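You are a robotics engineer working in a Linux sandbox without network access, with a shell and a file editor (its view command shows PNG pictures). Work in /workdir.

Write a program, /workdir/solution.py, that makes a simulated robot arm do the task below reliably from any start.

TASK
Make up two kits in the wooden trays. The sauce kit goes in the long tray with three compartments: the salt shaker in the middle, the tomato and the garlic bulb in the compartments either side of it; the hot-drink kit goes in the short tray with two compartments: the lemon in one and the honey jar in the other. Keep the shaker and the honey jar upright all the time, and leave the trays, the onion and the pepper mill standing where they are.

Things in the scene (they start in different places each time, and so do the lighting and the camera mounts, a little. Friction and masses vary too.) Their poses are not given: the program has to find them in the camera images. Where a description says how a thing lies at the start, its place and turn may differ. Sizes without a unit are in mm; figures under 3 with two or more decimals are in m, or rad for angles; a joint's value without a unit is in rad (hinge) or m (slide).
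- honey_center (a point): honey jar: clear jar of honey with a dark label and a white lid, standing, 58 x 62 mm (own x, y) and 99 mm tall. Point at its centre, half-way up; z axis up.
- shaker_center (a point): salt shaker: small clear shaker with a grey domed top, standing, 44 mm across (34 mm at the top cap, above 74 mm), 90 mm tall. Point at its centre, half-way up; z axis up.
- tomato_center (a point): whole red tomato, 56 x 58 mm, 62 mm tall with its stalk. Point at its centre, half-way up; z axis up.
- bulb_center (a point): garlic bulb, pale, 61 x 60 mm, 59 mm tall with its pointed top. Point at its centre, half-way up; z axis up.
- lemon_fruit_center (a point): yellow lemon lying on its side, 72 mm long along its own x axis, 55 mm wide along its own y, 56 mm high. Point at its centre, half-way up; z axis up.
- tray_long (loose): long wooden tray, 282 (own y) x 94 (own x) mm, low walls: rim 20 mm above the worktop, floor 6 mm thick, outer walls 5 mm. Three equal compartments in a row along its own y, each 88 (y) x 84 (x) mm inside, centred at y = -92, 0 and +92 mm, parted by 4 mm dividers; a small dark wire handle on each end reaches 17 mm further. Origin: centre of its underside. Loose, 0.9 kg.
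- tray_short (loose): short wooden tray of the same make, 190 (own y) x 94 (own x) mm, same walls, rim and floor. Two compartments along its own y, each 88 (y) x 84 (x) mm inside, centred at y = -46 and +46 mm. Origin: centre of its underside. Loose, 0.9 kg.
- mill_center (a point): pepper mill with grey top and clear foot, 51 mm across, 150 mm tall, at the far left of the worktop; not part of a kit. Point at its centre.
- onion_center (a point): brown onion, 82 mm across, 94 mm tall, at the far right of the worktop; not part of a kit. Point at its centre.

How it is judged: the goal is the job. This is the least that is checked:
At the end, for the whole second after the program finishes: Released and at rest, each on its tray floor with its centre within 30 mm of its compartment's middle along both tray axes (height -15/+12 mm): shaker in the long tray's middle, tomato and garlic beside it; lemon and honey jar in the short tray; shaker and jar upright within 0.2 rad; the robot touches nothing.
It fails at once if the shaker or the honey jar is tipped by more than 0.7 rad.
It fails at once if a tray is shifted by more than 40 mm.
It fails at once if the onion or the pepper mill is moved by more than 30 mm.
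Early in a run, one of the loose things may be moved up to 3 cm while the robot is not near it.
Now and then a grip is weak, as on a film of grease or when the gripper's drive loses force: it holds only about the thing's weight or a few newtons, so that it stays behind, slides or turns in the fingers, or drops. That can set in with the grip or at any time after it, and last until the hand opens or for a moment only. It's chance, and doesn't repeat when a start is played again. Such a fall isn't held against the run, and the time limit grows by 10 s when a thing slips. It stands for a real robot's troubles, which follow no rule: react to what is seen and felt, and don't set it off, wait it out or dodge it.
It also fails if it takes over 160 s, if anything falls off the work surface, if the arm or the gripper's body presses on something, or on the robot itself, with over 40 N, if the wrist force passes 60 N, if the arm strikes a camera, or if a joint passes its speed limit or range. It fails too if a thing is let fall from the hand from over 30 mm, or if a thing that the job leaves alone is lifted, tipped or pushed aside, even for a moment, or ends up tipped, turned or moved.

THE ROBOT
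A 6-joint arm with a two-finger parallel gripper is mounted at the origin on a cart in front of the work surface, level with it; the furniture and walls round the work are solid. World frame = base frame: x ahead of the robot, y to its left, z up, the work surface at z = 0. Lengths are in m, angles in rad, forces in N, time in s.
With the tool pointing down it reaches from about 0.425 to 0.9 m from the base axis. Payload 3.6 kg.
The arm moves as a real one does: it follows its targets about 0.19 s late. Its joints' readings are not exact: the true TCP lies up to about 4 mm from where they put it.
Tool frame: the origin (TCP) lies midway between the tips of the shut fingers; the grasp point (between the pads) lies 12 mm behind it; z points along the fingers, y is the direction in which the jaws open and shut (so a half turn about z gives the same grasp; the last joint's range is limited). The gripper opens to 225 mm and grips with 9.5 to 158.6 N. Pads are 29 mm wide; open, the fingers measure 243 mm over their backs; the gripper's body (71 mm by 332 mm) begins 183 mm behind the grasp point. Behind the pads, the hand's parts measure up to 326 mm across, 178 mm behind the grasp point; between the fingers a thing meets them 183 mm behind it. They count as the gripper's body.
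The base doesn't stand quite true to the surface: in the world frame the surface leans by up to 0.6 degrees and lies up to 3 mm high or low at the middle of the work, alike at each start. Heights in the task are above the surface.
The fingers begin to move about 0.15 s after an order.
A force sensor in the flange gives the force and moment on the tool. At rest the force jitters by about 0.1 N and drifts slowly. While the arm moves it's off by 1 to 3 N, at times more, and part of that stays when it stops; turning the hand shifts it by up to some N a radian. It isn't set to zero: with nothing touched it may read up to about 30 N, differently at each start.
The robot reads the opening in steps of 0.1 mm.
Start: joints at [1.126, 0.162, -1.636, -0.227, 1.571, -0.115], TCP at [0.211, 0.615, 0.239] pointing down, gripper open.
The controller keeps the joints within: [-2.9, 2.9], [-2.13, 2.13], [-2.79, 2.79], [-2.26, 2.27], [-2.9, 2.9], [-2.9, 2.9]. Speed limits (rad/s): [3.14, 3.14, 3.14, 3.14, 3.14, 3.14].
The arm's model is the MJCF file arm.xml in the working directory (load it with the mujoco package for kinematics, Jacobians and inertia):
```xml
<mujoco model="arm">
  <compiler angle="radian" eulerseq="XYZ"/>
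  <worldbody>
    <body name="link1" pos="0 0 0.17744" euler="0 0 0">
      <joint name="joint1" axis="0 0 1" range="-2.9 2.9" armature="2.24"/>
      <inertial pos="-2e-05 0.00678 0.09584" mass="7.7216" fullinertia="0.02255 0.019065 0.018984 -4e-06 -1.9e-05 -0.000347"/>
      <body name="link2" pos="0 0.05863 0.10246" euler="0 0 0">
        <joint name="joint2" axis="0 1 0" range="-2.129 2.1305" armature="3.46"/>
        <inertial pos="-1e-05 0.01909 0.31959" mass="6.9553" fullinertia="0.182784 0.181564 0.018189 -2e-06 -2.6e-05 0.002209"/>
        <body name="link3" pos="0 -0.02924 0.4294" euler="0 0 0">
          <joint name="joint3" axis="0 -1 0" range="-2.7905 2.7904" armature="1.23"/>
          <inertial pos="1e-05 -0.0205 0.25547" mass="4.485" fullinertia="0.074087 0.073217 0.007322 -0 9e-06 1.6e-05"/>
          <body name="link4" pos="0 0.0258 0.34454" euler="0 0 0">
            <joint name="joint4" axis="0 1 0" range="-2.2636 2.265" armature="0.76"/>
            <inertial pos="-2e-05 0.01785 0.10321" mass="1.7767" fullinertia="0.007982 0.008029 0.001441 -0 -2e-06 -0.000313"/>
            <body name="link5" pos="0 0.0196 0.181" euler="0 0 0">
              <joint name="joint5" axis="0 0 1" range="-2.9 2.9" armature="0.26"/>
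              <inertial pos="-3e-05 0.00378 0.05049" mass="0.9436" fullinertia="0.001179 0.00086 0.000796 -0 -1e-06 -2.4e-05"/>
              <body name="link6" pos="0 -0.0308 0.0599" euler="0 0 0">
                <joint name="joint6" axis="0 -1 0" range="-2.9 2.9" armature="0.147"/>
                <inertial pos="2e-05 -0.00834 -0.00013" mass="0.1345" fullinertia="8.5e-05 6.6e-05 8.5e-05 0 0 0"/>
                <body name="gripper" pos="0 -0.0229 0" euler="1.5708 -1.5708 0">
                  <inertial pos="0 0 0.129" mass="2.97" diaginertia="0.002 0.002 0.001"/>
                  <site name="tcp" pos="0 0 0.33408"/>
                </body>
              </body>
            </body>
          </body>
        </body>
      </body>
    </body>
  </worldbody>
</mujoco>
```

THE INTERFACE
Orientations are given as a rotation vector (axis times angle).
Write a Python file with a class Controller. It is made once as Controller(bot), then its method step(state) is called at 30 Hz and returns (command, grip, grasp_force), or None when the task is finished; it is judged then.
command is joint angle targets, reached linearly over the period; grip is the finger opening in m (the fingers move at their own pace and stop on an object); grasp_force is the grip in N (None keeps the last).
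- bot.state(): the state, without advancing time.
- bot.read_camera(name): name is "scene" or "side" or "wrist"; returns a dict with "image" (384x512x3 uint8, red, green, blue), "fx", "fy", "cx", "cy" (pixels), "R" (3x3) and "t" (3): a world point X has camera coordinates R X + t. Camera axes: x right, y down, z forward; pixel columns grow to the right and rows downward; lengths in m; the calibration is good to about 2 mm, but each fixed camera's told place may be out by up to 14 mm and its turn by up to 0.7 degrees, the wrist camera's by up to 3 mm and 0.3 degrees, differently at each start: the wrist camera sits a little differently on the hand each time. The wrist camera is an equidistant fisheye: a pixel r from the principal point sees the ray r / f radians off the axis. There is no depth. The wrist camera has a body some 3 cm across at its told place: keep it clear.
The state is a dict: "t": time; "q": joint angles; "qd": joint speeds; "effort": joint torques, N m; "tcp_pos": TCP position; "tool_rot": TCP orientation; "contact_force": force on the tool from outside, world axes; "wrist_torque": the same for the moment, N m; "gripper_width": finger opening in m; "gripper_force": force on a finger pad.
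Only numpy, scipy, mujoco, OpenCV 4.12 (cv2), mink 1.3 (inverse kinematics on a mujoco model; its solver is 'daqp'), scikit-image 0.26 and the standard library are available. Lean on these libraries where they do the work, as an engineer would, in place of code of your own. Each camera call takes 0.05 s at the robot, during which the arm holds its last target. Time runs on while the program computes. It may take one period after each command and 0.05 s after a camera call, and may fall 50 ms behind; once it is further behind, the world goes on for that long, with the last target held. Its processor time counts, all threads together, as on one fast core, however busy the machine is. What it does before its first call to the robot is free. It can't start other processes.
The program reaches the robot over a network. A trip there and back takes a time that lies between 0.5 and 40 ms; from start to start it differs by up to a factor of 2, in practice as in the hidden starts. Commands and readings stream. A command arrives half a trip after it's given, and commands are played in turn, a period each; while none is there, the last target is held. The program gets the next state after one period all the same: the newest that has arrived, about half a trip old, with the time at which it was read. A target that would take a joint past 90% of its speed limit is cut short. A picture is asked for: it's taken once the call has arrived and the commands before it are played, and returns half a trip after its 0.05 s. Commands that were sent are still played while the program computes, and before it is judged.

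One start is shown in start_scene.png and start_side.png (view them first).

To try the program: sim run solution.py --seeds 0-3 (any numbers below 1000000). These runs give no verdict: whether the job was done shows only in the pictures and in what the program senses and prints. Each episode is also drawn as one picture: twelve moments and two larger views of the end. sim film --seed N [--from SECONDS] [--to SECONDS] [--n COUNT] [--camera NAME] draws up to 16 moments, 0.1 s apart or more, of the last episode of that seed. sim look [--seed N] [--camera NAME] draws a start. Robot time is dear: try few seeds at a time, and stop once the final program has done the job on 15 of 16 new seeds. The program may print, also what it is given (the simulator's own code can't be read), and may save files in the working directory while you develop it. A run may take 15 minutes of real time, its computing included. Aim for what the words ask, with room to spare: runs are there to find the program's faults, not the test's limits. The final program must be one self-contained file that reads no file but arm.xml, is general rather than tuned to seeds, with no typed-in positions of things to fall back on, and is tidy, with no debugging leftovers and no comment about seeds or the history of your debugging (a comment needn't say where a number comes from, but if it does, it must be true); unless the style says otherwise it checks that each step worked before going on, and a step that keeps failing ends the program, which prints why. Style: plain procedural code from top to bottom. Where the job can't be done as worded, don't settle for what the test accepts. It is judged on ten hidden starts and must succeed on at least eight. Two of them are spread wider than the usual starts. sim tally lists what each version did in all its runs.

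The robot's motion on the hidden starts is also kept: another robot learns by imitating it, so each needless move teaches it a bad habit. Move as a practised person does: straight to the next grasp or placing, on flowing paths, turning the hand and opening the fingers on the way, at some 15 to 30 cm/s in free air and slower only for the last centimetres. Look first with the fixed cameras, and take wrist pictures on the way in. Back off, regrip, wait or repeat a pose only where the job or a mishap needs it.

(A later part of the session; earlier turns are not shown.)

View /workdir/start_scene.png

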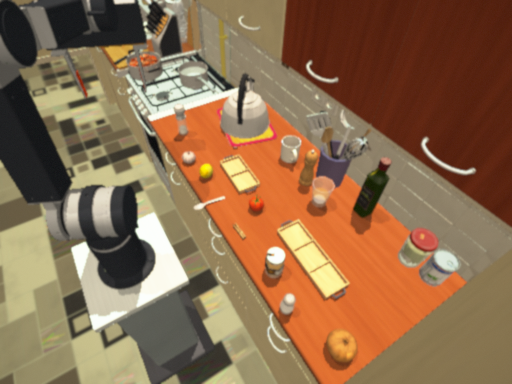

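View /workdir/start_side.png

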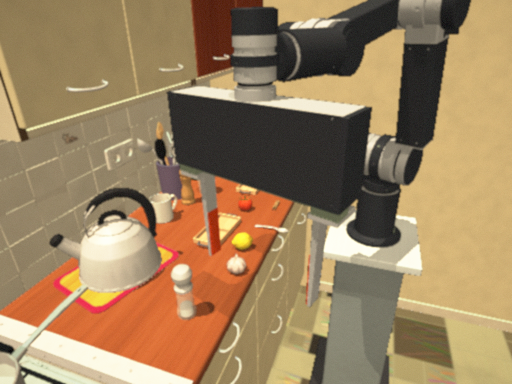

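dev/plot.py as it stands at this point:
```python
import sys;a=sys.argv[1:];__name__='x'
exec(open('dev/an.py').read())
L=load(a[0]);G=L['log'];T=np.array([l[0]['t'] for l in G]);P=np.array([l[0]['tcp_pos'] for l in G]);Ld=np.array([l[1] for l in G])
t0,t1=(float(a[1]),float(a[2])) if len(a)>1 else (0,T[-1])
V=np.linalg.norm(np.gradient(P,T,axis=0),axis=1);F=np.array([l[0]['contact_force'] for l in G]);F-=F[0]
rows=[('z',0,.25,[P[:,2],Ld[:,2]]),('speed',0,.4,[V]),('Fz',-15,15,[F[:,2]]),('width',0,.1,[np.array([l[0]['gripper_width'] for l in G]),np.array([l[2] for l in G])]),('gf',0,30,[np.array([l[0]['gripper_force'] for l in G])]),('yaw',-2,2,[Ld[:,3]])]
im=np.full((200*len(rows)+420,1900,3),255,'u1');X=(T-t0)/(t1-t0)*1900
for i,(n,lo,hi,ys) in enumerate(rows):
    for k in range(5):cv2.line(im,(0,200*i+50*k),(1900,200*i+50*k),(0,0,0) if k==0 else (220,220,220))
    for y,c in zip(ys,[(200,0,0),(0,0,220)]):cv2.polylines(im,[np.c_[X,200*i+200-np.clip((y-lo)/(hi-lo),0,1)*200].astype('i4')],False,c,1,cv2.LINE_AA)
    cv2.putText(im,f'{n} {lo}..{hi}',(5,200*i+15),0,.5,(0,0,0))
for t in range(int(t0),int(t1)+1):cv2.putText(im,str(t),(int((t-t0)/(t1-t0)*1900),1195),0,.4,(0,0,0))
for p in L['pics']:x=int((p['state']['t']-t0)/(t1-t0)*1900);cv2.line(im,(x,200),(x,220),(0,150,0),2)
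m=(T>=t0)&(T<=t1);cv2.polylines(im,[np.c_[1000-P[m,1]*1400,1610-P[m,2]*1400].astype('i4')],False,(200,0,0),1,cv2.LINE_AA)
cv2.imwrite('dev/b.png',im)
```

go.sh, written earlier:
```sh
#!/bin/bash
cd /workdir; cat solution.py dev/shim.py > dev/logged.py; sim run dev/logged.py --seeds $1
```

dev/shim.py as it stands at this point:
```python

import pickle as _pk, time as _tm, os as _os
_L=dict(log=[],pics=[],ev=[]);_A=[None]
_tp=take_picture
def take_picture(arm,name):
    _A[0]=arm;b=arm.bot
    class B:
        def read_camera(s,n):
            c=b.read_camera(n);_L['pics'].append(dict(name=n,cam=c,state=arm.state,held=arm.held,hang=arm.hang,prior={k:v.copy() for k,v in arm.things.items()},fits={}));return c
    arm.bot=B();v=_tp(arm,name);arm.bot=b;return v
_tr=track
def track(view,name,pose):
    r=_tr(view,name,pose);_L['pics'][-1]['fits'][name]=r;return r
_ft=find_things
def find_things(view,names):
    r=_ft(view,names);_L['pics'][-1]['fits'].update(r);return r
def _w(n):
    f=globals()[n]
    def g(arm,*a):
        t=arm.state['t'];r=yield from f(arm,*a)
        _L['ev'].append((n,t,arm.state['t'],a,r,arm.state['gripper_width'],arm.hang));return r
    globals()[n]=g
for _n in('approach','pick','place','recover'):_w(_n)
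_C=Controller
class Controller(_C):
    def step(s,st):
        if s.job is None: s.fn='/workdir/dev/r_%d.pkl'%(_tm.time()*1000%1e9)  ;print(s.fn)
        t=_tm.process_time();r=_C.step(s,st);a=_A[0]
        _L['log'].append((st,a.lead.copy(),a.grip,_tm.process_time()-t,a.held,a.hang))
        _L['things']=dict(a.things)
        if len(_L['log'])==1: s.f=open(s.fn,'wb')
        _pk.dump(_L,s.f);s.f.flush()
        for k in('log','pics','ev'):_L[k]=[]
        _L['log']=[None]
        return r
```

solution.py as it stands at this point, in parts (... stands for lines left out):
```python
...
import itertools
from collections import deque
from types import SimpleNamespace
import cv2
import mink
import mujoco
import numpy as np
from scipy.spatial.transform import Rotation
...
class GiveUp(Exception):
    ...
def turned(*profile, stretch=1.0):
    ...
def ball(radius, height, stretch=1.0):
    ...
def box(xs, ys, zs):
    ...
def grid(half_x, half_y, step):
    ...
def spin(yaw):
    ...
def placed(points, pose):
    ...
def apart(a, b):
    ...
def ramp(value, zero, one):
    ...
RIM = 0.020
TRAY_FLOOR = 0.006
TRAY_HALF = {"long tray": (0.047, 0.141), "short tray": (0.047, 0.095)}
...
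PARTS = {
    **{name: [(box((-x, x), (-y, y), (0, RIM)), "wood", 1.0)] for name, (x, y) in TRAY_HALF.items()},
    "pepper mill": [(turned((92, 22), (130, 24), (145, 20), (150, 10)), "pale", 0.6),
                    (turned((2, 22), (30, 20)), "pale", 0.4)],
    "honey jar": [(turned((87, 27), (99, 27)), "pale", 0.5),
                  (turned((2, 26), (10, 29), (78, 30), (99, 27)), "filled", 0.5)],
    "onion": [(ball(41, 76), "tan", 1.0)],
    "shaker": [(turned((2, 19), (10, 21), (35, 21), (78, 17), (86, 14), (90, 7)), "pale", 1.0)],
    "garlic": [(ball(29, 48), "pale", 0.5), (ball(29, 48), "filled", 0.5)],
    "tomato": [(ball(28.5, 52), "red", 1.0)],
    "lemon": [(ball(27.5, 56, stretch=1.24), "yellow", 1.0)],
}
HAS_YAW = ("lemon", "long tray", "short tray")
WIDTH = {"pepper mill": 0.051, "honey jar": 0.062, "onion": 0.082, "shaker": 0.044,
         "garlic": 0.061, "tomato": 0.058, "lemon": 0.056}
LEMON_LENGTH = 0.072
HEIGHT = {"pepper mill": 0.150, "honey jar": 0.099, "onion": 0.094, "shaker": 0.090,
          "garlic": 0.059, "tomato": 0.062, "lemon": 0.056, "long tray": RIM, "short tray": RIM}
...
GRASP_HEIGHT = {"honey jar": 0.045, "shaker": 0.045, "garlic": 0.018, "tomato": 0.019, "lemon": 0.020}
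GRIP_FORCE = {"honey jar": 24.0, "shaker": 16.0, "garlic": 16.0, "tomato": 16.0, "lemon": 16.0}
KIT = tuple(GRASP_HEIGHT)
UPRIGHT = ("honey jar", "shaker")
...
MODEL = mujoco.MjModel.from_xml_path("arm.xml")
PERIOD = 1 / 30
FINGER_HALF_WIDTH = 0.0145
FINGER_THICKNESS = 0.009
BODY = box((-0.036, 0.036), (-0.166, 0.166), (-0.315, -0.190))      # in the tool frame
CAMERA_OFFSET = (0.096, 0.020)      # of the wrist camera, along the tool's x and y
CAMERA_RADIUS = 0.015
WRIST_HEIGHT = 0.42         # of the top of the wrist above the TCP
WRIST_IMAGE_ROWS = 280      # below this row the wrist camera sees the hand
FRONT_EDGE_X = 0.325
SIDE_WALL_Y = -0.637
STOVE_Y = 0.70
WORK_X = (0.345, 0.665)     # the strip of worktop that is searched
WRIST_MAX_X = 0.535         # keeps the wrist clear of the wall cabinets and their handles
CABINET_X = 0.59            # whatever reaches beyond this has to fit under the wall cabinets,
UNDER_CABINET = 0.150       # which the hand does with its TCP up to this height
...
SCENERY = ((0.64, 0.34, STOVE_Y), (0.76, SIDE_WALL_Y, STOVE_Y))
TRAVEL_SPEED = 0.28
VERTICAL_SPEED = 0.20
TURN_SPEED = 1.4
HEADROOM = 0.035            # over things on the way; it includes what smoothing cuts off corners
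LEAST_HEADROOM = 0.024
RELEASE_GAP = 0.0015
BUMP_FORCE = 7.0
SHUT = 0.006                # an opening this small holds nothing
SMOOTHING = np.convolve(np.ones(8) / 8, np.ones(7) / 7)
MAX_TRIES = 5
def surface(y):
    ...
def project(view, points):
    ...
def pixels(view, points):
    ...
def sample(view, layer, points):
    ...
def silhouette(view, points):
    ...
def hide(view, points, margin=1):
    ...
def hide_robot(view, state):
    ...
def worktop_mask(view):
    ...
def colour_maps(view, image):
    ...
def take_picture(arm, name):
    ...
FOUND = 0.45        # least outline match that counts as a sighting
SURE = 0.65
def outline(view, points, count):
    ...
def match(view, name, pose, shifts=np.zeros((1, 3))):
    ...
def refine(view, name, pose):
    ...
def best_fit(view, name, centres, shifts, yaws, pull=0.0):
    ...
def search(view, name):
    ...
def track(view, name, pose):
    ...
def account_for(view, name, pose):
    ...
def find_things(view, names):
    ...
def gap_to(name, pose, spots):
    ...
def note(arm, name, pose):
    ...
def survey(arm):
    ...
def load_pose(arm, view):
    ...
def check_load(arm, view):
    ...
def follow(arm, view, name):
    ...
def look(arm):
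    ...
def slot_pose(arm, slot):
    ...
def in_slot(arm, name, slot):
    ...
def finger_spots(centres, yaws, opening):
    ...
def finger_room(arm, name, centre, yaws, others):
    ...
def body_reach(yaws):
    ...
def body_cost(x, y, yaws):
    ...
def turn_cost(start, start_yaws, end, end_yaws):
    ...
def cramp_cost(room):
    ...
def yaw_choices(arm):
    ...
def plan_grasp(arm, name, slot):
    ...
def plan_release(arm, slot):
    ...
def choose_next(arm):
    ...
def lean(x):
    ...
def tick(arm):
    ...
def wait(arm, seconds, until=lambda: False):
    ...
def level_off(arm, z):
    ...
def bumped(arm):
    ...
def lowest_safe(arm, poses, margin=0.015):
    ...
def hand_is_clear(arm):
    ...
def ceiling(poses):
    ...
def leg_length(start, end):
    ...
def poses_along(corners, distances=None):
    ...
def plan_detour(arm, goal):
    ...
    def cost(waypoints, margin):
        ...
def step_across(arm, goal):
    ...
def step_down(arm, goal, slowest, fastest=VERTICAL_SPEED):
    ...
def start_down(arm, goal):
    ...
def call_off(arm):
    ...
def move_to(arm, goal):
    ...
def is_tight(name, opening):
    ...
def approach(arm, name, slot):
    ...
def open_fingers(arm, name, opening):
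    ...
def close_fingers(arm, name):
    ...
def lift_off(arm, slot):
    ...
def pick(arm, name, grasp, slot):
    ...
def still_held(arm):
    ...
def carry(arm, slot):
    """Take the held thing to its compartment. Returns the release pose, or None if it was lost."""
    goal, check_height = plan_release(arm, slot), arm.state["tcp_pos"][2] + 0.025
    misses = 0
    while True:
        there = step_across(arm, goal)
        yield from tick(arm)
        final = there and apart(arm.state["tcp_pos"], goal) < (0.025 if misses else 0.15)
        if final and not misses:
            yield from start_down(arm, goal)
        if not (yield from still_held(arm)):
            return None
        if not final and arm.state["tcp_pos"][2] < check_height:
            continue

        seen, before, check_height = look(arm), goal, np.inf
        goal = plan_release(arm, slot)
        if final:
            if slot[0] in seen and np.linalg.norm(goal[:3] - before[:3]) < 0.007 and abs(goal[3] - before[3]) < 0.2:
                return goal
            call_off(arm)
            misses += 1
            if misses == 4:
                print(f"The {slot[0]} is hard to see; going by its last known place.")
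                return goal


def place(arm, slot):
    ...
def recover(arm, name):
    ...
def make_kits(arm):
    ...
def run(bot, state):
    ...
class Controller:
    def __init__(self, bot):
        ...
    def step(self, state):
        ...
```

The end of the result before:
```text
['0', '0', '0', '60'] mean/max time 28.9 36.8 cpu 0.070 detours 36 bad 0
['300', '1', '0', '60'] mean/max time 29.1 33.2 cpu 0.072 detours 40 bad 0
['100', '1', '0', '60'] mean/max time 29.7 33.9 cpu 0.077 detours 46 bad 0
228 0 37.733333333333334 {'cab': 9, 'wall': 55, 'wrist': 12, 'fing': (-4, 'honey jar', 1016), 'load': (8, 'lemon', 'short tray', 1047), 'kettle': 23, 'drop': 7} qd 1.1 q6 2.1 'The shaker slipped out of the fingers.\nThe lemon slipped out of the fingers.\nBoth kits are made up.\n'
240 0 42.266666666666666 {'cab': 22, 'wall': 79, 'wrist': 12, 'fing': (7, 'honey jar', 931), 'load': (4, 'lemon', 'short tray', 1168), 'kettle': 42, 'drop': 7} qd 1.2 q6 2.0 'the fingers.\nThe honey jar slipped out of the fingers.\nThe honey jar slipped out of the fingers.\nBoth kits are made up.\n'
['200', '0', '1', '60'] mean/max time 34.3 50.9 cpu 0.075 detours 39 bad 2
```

```bash
cd /workdir; cat > dev/paths.py <<'E'
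__name__='x'
exec(open('dev/stress.py').read())
_t=tick;out=[]
def tick(arm):
    yield from _t(arm);TR.append((arm.state['tcp_pos'],bool(arm.waypoints),arm.held))
for seed in range(12):
    TR=[];W=layout(np.random.default_rng(seed),0);one(seed,0,0);im=np.full((400,1000,3),255,'u1')
    px=lambda p:(int((.68-p[1])*780),int((.68-p[0])*780))
    for n,p in W.items():
        cv2.polylines(im,[cv2.convexHull(np.int32([px(x) for x in placed(PARTS[n][-1][0],p)]))],True,(0,150,0));cv2.putText(im,n[:3],px(p),0,.4,(0,100,0))
    for a,b in itertools.pairwise(TR):cv2.line(im,px(a[0]),px(b[0]),(0,0,255) if a[1] else (200,0,0) if a[2] else (160,160,160),2 if a[0][2]>.145 else 1,cv2.LINE_AA)
    out.append(im)
cv2.imwrite('dev/m.png',np.vstack([np.hstack(out[i:i+2]) for i in range(0,12,2)]))
E
OMP_NUM_THREADS=1 python dev/paths.py
```

View /workdir/dev/m.png

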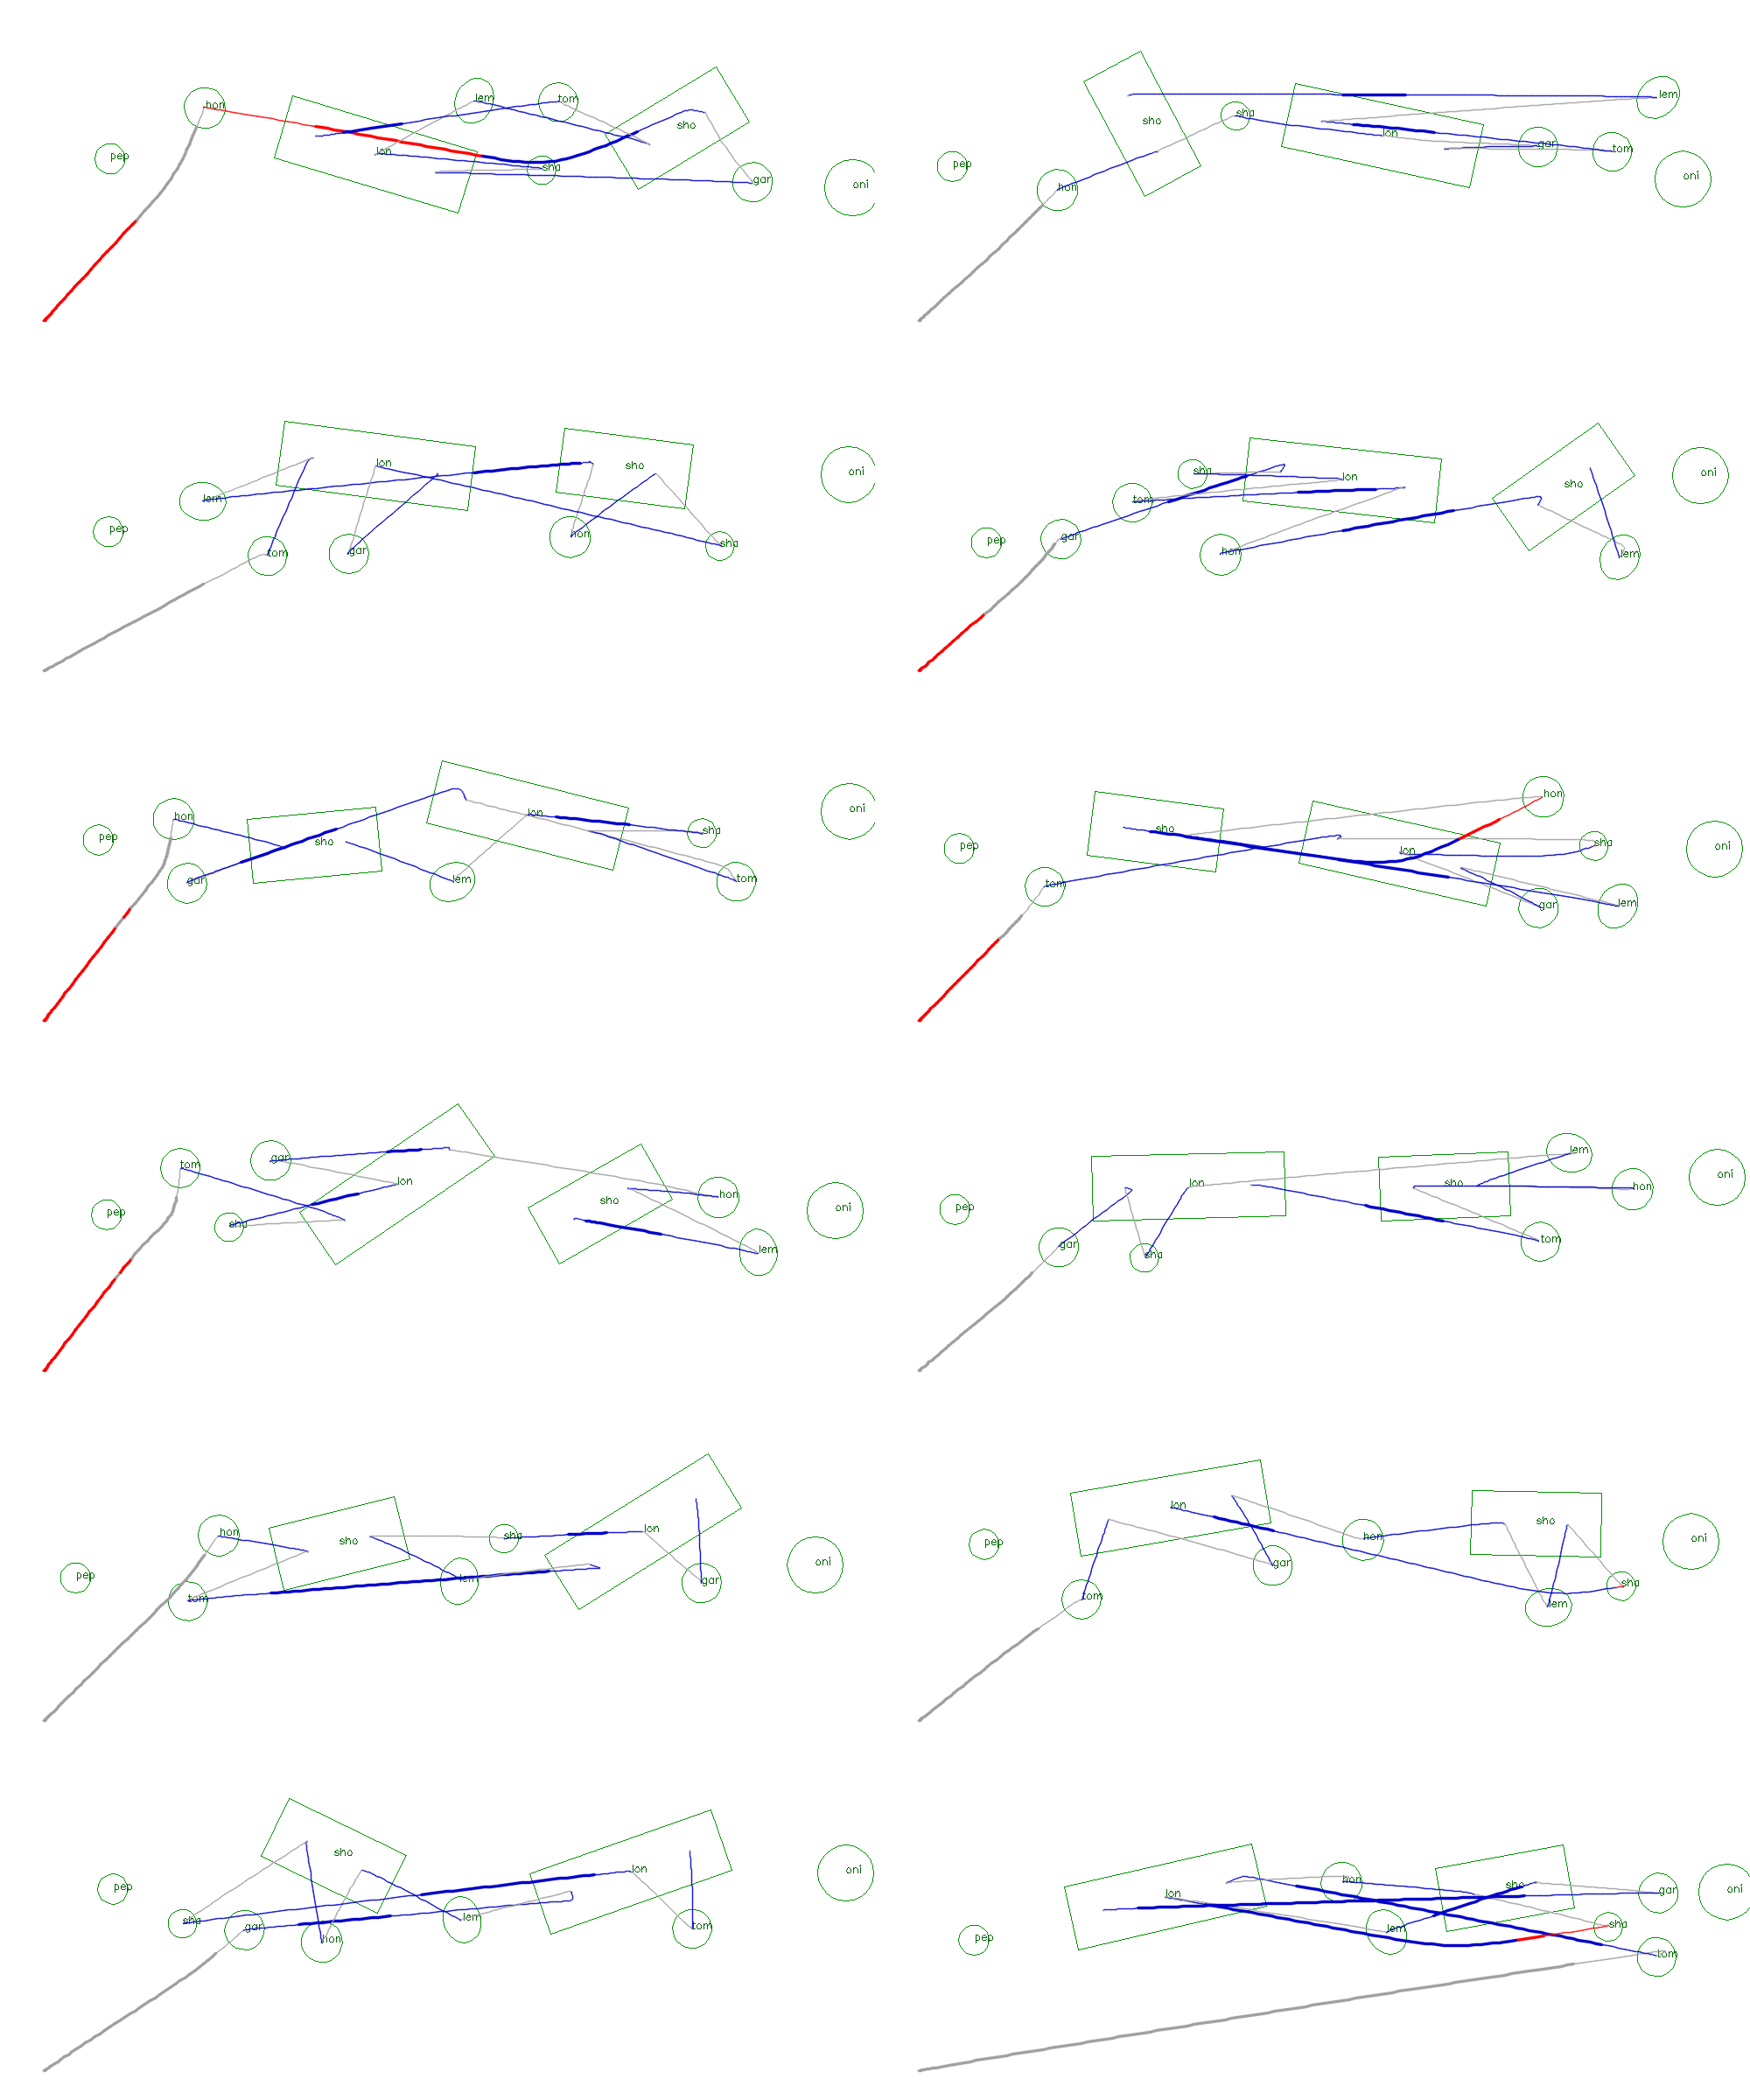

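```bash
cd /workdir; python - <<'E'
s=open('solution.py').read()
def rep(a,b):
    global s
    assert s.count(a)==1,a
    s=s.replace(a,b)
rep('''    misses = 0
    while True:
        there''','''    looked_ahead, misses = False, 0
    while True:
        there''')
rep('''        if not final and arm.state["tcp_pos"][2] < check_height:
            continue
''','''        if not looked_ahead and slot[0] not in arm.confirmed and apart(arm.state["tcp_pos"], goal) < 0.19:
            looked_ahead = True
        elif not final and arm.state["tcp_pos"][2] < check_height:
            continue
''')
open('solution.py','w').write(s)
E
rm dev/r_2170* dev/r_2171* dev/r_2172*; dev/go.sh 11 | grep -v drawn;  dev/go.sh 16-22 | grep -v drawn; python dev/an.py 8 | grep -E "r_|final|False|recover|approach|hang [6-9]"; python dev/clear.py 8
```

```text
seed 11: ran (30.8 s, 0.32 s of it while the program computed)
  peaks (forces smoothed over 0.04 s; joint_speed as a share of its limit): {'wrist_N': 6.64, 'joint_speed': 0.54}
  printed:
    /workdir/dev/r_218754817.pkl
    Both kits are made up.
1 run
seed 16: ran (33.28 s, 0.3 s of it while the program computed)
  peaks (forces smoothed over 0.04 s; joint_speed as a share of its limit): {'wrist_N': 7.58, 'joint_speed': 0.47}
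  printed:
    /workdir/dev/r_218879630.pkl
    The grip on the lemon is weak.
    Both kits are made up.
seed 17: ran (29.59 s, 0.21 s of it while the program computed)
  peaks (forces smoothed over 0.04 s; joint_speed as a share of its limit): {'wrist_N': 11.07, 'joint_speed': 0.51}
  printed:
    /workdir/dev/r_218879630.pkl
    Both kits are made up.
seed 18: ran (30.05 s, 0.29 s of it while the program computed)
  peaks (forces smoothed over 0.04 s; joint_speed as a share of its limit): {'wrist_N': 7.15, 'joint_speed': 0.45}
  printed:
    /workdir/dev/r_218879939.pkl
    Both kits are made up.
seed 19: ran (28.55 s, 0.38 s of it while the program computed)
  peaks (forces smoothed over 0.04 s; joint_speed as a share of its limit): {'wrist_N': 7.19, 'joint_speed': 0.52}
  printed:
    /workdir/dev/r_218879667.pkl
    The grip on the tomato is weak.
    Both kits are made up.
seed 20: ran (30.8 s, 0.35 s of it while the program computed)
  peaks (forces smoothed over 0.04 s; joint_speed as a share of its limit): {'wrist_N': 6.83, 'joint_speed': 0.32}
  printed:
    /workdir/dev/r_219023853.pkl
    Both kits are made up.
seed 21: ran (30.36 s, 0.22 s of it while the program computed)
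  peaks (forces smoothed over 0.04 s; joint_speed as a share of its limit): {'wrist_N': 8.89, 'joint_speed': 0.28}
  printed:
    /workdir/dev/r_219057756.pkl
    Both kits are made up.
seed 22: ran (28.34 s, 0.42 s of it while the program computed)
  peaks (forces smoothed over 0.04 s; joint_speed as a share of its limit): {'wrist_N': 7.68, 'joint_speed': 0.27}
  printed:
    /workdir/dev/r_219058976.pkl
    Both kits are made up.
7 run
dev/r_217917012.pkl
  final  hon(-1,3) sha(0,1) gar(2,6) tom(7,-6) lem(-1,-9) pics 28 cpu ms [ 56.6  59.2  64.5  66.4  68.9 986.5] maxdt 0.09
dev/r_218754817.pkl
  final  hon(1,-1) sha(-2,2) gar(-3,0) tom(1,2) lem(2,-0) pics 26 cpu ms [  63.4   72.8   76.6   99.1  103.8 1203. ] maxdt 0.09
dev/r_218879630.pkl
  final  hon(-230,388) sha(-25,237) gar(-121,229) lem(-128,-39) pics 5 cpu ms [   6.6    6.8    7.    75.2   89.6 2124.5] maxdt 0.09
dev/r_218879667.pkl
  final  hon(-1,4) sha(-3,1) gar(-1,-3) tom(-1,3) lem(-0,-4) pics 26 cpu ms [ 108.5  124.8  127.6  131.2  175.8 1977. ] maxdt 0.09
dev/r_218879939.pkl
  final  hon(0,-0) sha(2,1) gar(-0,2) tom(1,-2) lem(2,-1) pics 26 cpu ms [ 100.4  100.5  107.6  115.4  127.3 2054.1] maxdt 0.09
dev/r_219023853.pkl
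  final  hon(-3,1) sha(-1,1) gar(-1,-0) tom(1,3) lem(1,3) pics 28 cpu ms [  89.8   90.8  104.3  112.9  120.8 1852.3] maxdt 0.09
dev/r_219057756.pkl
  final  hon(0,-1) sha(1,2) gar(1,1) tom(1,1) lem(1,-0) pics 25 cpu ms [  97.    97.1  102.9  118.5  123.8 1453.4] maxdt 0.09
dev/r_219058976.pkl
  final  hon(2,-1) sha(0,1) gar(1,3) tom(0,-3) lem(3,2) pics 24 cpu ms [  92.5   95.1   97.6  105.4  111.8 1501.1] maxdt 0.09
217917012  hon 4/13 [2] sha 3/16 [3] tom 6/15 [1] gar 5/15 [2] lem 1/13 [4] 
      [(5, 'fing', 'long ', 22.5), (8, 'fing', 'short', 27.0), (16, 'fing', 'shake', 18.2), (17, 'fing', 'honey', 27.2), (24, 'fing', 'onion', 14.2), (24, 'garl', 'shake', 21.0)]
218754817  tom 5/14 [3] gar 3/15 [1] hon 3/14 [4] lem 5/9 [0] sha 5/16 [3] 
      [(6, 'fing', 'long ', 10.4), (7, 'fing', 'onion', 18.7), (8, 'fing', 'short', 22.5), (17, 'toma', 'long ', 4.0), (19, 'shak', 'garli', 27.5), (20, 'garl', 'long ', 9.7)]
218879630  
      [(26, 'fing', 'short', 2.9), (27, 'toma', 'short', 2.9), (55, 'fing', 'tomat', 2.1), (77, 'fing', 'peppe', 1.5), (113, 'toma', 'lemon', 3.0), (120, 'toma', 'peppe', 2.9)]
218879667  lem 5/13 [4] hon 3/13 [1] sha 3/16 [3] tom 5/14 [3] gar 4/14 [2] 
      [(6, 'fing', 'long ', 26.1), (8, 'fing', 'short', 5.8), (14, 'shak', 'long ', 12.8), (17, 'garl', 'long ', 25.6), (17, 'lemo', 'short', 5.3), (17, 'toma', 'long ', 20.7)]
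218879939  hon 4/15 [2] lem 4/13 [1] gar 3/14 [2] sha 4/16 [3] tom 5/14 [1] 
      [(5, 'fing', 'long ', 18.1), (8, 'fing', 'short', 11.6), (12, 'fing', 'onion', 24.9), (12, 'lemo', 'honey', 10.0), (15, 'fing', 'honey', 12.1), (20, 'fing', 'garli', 23.2)]
219023853  sha 4/16 [2] gar 4/13 [3] hon 5/15 [3] lem 2/13 [2] tom 2/14 [3] 
      [(7, 'fing', 'long ', 12.7), (9, 'fing', 'short', 23.5), (15, 'fing', 'honey', 24.1), (20, 'toma', 'long ', 27.8), (21, 'lemo', 'honey', 22.3), (23, 'fing', 'lemon', 24.2)]
219057756  lem 2/14 [3] gar 1/14 [0] tom 4/15 [1] hon 5/15 [2] sha 2/16 [0] 
      [(6, 'fing', 'long ', 10.8), (8, 'fing', 'short', 5.2), (14, 'fing', 'honey', 13.2), (15, 'fing', 'lemon', 22.7), (19, 'fing', 'garli', 28.4), (20, 'toma', 'honey', 14.7)]
219058976  lem 3/14 [2] gar 3/14 [3] tom 1/14 [4] sha 4/16 [4] hon 6/14 [3] 
      [(6, 'fing', 'long ', 10.8), (11, 'fing', 'short', 5.7), (18, 'fing', 'lemon', 26.1), (20, 'toma', 'long ', 15.1), (21, 'fing', 'garli', 21.2), (22, 'fing', 'tomat', 21.0)]
```

```bash
cd /workdir; rm dev/r_218879630.pkl; sed -i "s|s.fn='/workdir/dev/r_%d.pkl'%(_tm.time()\*1000%1e9)|s.fn='/workdir/dev/r_%d_%s.pkl'%(_tm.time()*1000%1e9,_os.urandom(2).hex())|" dev/shim.py
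cat > dev/faults.py <<'E'

_once=set()
def _first(k):
    if k in _once:return False
    _once.add(k);return True
_pick=pick
def pick(arm,name,grasp,slot):
    d={'honey jar':.025,'shaker':.02}.get(name,0)*_first('s'+name)
    r=yield from _pick(arm,name,grasp+[0,0,d,0],slot)
    if r and d: arm.hang-=d;print('inj slide',name,d)
    return r
_carry=carry
def carry(arm,slot):
    g=yield from _carry(arm,slot);print('hang',arm.held,round(arm.hang,4))
    if g is not None and arm.held=='tomato' and _first('div'):
        o=-np.sign(slot[1])*.05;g=slot_pose(arm,(slot[0],slot[1]+o))*[1,1,0,0]+g*[0,0,1,1];print('inj divider')
        call_off(arm);yield from move_to(arm,g)
    return g
_tick=tick
def tick(arm):
    if arm.held=='lemon' and .03<arm.state['tcp_pos'][2]<.045 and arm.grip==0 and _first('drop'):
        print('inj drop');arm._n=5
    if getattr(arm,'_n',0)>0:
        arm._n-=1;g=arm.grip;arm.grip=.07;yield from _tick(arm);arm.grip=g
    else: yield from _tick(arm)
_survey=survey
def survey(arm):
    _survey(arm)
    if _first('hide'): del arm.things['garlic']
E
sed -i 's/.03<arm.state\[.tcp_pos.\]\[2\]<.045/.005<arm.lead[2]-surface(arm.lead[1])-arm.hang and arm.state["tcp_pos"][2]>surface(arm.lead[1])+arm.hang+.002/' dev/faults.py
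cat solution.py dev/faults.py dev/shim.py > dev/faulty.py; sim run dev/faulty.py --seeds 23-24 | grep -v drawn; python dev/an.py 2
```

```text
seed 23: ran (41.77 s, 0.28 s of it while the program computed)
  peaks (forces smoothed over 0.04 s; joint_speed as a share of its limit): {'wrist_N': 23.37, 'joint_speed': 0.4}
  printed:
    /workdir/dev/r_219338200_666d.pkl
    inj drop
    hang lemon 0.026
    The lemon slipped out of the fingers.
    hang garlic 0.018
    inj slide honey jar 0.025
    hang honey jar 0.069
    inj slide shaker 0.02
    hang shaker 0.069
    hang tomato 0.019
    inj divider
    hang tomato 0.019
    hang lemon 0.02
    Both kits are made up.
seed 24: stopped at 23.86 s: the force at the wrist passed 60 N (23.86 s, 0.27 s of it while the program computed)
  peaks (forces smoothed over 0.04 s; joint_speed as a share of its limit): {'wrist_N': 66.28, 'joint_speed': 0.5}
  printed:
    /workdir/dev/r_219338033_60db.pkl
    inj slide honey jar 0.025
    hang honey jar 0.0705
    inj slide shaker 0.02
    hang shaker 0.0675
    hang garlic 0.018
    hang tomato 0.019
    inj divider
2 run
dev/r_219338033_60db.pkl
  pick       2.3-  4.1 honey jar True w 57.3 hang 45 F [5.4 3.  9.5]
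  place      4.1-  5.8 ('short tray', 0.046) True w 60.2 hang 0 F [ 6.6  3.1 25.1]
  pick       8.1-  9.9 shaker True w 33.1 hang 45 F [2.6 2.6 6.9]
  place      9.9- 13.6 ('long tray', 0.0) True w 36.1 hang 0 F [ 3.   3.9 13.7]
  pick      14.8- 16.4 garlic True w 56.4 hang 18 F [3.  2.2 4.9]
  place     16.4- 17.9 ('long tray', 0.092) True w 59.3 hang 0 F [3.7 1.7 3.7]
  pick      19.8- 21.3 tomato True w 53.8 hang 19 F [3.  2.4 9.7]
  final  hon(2,-0) sha(0,0) gar(-1,-5) lem(-95,121) pics 22 cpu ms [ 135.1  145.2  155.4  162.1  172.9 1828.6] maxdt 0.09
dev/r_219338200_666d.pkl
  pick       2.3-  3.9 lemon True w 52.8 hang 20 F [2.5 2.5 6.6]
  place      3.9-  4.7 ('short tray', 0.046) False w 2.1 hang 26 F [2.2 2.9 5.4]
  recover    4.7-  5.8 lemon None w 66.0 hang 0 F [2.9 2.1 3.5]
  pick       6.7-  8.2 garlic True w 55.8 hang 18 F [3.2 2.2 6.9]
  place      8.2- 10.9 ('long tray', 0.092) True w 58.8 hang 0 F [1.6 2.3 3.9]
  pick      12.1- 13.6 honey jar True w 57.5 hang 45 F [4.2 6.9 9.9]
  place     13.6- 15.4 ('short tray', -0.046) True w 60.4 hang 0 F [ 9.   3.7 23.8]
  pick      16.5- 18.1 shaker True w 32.8 hang 45 F [2.5 2.1 9.9]
  place     18.1- 20.6 ('long tray', 0.0) True w 35.6 hang 0 F [ 3.2  4.8 18. ]
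  pick      22.0- 23.8 tomato True w 54.1 hang 19 F [4.1 3.1 5. ]
  place     23.8- 26.9 ('long tray', -0.092) True w 57.1 hang 0 F [ 6.8  3.1 26. ]
  pick      28.2- 30.0 tomato True w 52.6 hang 19 F [3.5 2.  5.4]
  place     30.0- 32.0 ('long tray', -0.092) True w 55.6 hang 0 F [2.2 2.8 5.8]
  approach  32.0- 35.6 lemon  w 94.0 hang 0 F [3.  3.7 4.4]
  pick      35.6- 37.1 lemon True w 62.4 hang 20 F [2.4 3.2 5.1]
  place     37.1- 39.2 ('short tray', 0.046) True w 65.4 hang 0 F [2.9 2.9 4.2]
  final  hon(3,-2) sha(-0,7) gar(2,-1) tom(5,8) lem(-2,1) pics 30 cpu ms [  94.6   98.5  112.2  129.1  253.5 1884.2] maxdt 0.09
```

```bash
cd /workdir; python - <<'E'
__name__='x'
exec(open('/workdir/dev/an.py').read())
for f,ts in(('dev/r_219338033_60db.pkl',[(23.45,24),(5.2,5.8)]),('dev/r_219338200_666d.pkl',[(26.2,26.9)])):
  L=load(f)
  for a,b in ts:
    print(f,a)
    for l in L['log']:
        s=l[0]
        if a<s['t']<b:print(round(s['t'],2),s['tcp_pos']*1e3,round(l[1][2]*1e3,1),round(s['gripper_width']*1e3,1),round(s['gripper_force'],1),s['contact_force'])
  print({k:v*1e3 for k,v in L['things'].items()})
sheet(L,range(17,29),'dev/m.png')
E
python dev/plot.py dev/r_219338200_666d.pkl
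```

View /workdir/dev/m.png

```text
dev/r_219338033_60db.pkl 23.45
23.48 [ 543.2 -248.6  149.6] 70.8 53.8 16.0 [-1.2 -2.3 10.1]
23.51 [ 543.7 -248.9  146.9] 64.2 53.8 16.0 [-0.9 -1.4  8.9]
23.54 [ 543.6 -248.9  143. ] 57.5 53.8 16.0 [-1.9 -1.1  7.3]
23.57 [ 543.5 -248.8  138.3] 50.8 53.8 16.0 [-1.6 -1.9  6.4]
23.61 [ 543.4 -248.8  133.2] 45.4 53.8 16.0 [-1.5 -1.6  6.5]
23.64 [ 543.4 -248.8  127.7] 41.2 53.8 16.0 [-1.2 -2.3  7. ]
23.68 [ 543.5 -248.8  121.8] 38.0 53.8 16.0 [-0.3 -2.   5.8]
23.71 [ 543.5 -248.8  115.7] 35.5 53.8 16.0 [-0.8 -1.3  6.3]
23.74 [ 543.6 -248.9  109.4] 33.7 53.8 16.0 [-1.3 -1.   6.1]
23.77 [ 543.6 -248.9  103. ] 32.0 53.8 16.0 [-1.7 -1.4  5.5]
23.81 [ 543.6 -248.9   96.5] 30.3 53.8 16.5 [-1.4 -1.   5.5]
23.84 [ 547.2 -250.5   93.8] 94.8 53.6 72.2 [-5.9 18.8 95.5]
dev/r_219338033_60db.pkl 5.2
5.22 [500.6 193.  110.2] 74.7 57.3 23.0 [-0.6 -3.8  3.5]
5.25 [503.2 192.5 108.1] 74.0 57.3 23.0 [-0.2 -3.6  4.2]
5.28 [504.7 192.  105.1] 73.3 57.3 23.0 [-1.2 -3.5  4. ]
5.32 [505.3 191.6 101.6] 72.7 57.3 22.9 [-1.5 -3.6  1.6]
5.35 [505.6 191.2  97.9] 72.0 57.3 22.9 [-1.1 -3.6 -0. ]
5.38 [505.6 191.   94.5] 71.3 57.3 22.9 [-2.2 -3.2  0. ]
5.42 [505.7 190.9  91.5] 70.8 57.3 22.9 [-2.9 -3.  -0.1]
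5.45 [505.7 190.8  88.7] 70.8 57.3 22.9 [-2.5 -2.5  0.4]
5.48 [505.6 190.7  86.2] 70.8 57.3 22.9 [-2.5 -2.6  0.2]
5.52 [505.3 190.5  83.9] 70.8 57.3 22.9 [-2.8 -2.7  0.6]
5.55 [505.  190.4  81.9] 70.8 57.3 22.9 [-3.3 -3.   0.1]
5.58 [504.7 190.2  80.1] 70.8 57.3 22.9 [-2.7 -3.1 -0.2]
5.62 [504.4 190.1  78.5] 70.8 57.3 22.9 [-2.6 -2.9  0.9]
5.65 [504.3 190.   77.3] 78.3 57.3 25.9 [-9.9 -3.  23.2]
5.68 [505.3 190.2  77.3] 78.3 57.3 25.2 [-6.3 -3.8 23.2]
5.72 [506.1 190.4  77.2] 78.3 57.3 25.7 [-6.9 -4.3 26.7]
5.75 [506.3 190.4  77.3] 78.3 57.3 25.0 [-6.6 -4.2 21.5]
5.78 [506.3 190.5  77.3] 78.3 57.3 25.1 [-6.  -3.7 21.5]
{'long tray': array([ 537.4, -288.7,    2.8, 3073. ]), 'short tray': array([522.9, 145.5,   1. , 350.7]), 'onion': array([ 465.3, -528.8,    3.8,    0. ]), 'lemon': array([ 491.3,  -43.8,    1.8, 1565.2]), 'pepper mill': array([442.3, 532.4,  -0.6,   0. ]), 'honey jar': array([ 508.6,  189.2,    6.8, 1255.6]), 'shaker': array([ 536.9, -288.4,    8.8, -336.7]), 'garlic': array([ 532.4, -375.4,    9.2, -336.7])}
dev/r_219338200_666d.pkl 26.2
26.23 [ 505.4 -285.7  120.4] 38.8 54.1 16.0 [-21.4   6.5  -1.6]
26.27 [ 505.4 -285.8  114.3] 36.2 54.1 16.0 [-21.1   5.6  -1.2]
26.3 [ 505.4 -285.8  108. ] 34.1 54.1 16.0 [-20.1   5.9  -1. ]
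26.33 [ 505.4 -285.8  101.6] 32.5 54.1 16.0 [-20.6   5.9  -1.9]
26.37 [ 505.4 -285.8   95.1] 30.8 54.1 16.0 [-20.3   6.3  -2.3]
26.4 [ 505.5 -285.8   88.7] 29.6 54.1 16.0 [-21.2   5.9  -2. ]
26.43 [ 505.4 -285.8   82.4] 29.6 54.1 16.0 [-20.9   6.   -3.1]
26.47 [ 505.4 -285.8   76.2] 29.6 54.1 16.0 [-21.6   5.8  -2.6]
26.5 [ 505.4 -285.7   70.3] 29.6 54.1 16.0 [-21.2   6.2  -2. ]
26.53 [ 505.3 -285.7   64.7] 29.6 54.1 16.0 [-20.1   5.7  -2.3]
26.57 [ 505.3 -285.7   59.6] 29.6 54.1 16.0 [-20.8   5.   -2.7]
26.6 [ 505.2 -285.6   54.8] 29.6 54.1 16.0 [-20.9   5.3  -3.1]
26.63 [ 505.2 -285.6   50.6] 29.6 54.1 16.0 [-20.3   5.9  -3.4]
26.67 [ 505.1 -285.5   46.8] 29.6 54.1 16.0 [-21.1   5.3  -3.5]
26.7 [ 505.1 -285.5   43.7] 29.6 54.1 16.0 [-20.7   5.   -3.4]
26.73 [ 505.1 -285.5   41. ] 42.0 54.1 16.0 [-27.3   7.5  10.9]
26.77 [ 505.9 -286.1   39.7] 42.0 54.1 16.0 [-27.7   9.1  23.9]
26.8 [ 506.7 -287.1   39. ] 42.0 54.1 16.0 [-26.2   6.6  23.5]
26.83 [ 507.  -287.5   38.9] 42.0 54.1 16.0 [-25.2   6.7  14.6]
26.87 [ 507.  -287.5   38.9] 42.0 54.1 16.0 [-25.7   7.1  16.9]
{'long tray': array([ 481.9, -251.9,    2.7,  530.8]), 'onion': array([ 451.7, -523. ,    3.8,    0. ]), 'short tray': array([547.5, 120.5,   1.1, 122.5]), 'pepper mill': array([437.1, 544.9,  -0.7,   0. ]), 'garlic': array([ 437.8, -171.8,    8.3,  -68. ]), 'honey jar': array([555.5,  77. ,   7.3, -68. ]), 'shaker': array([ 477.9, -246. ,    8.6,  -68. ]), 'tomato': array([ 536.8, -335.3,    9. , -970.8]), 'lemon': array([ 540.2,  167.1,    6.9, 2088. ])}
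```

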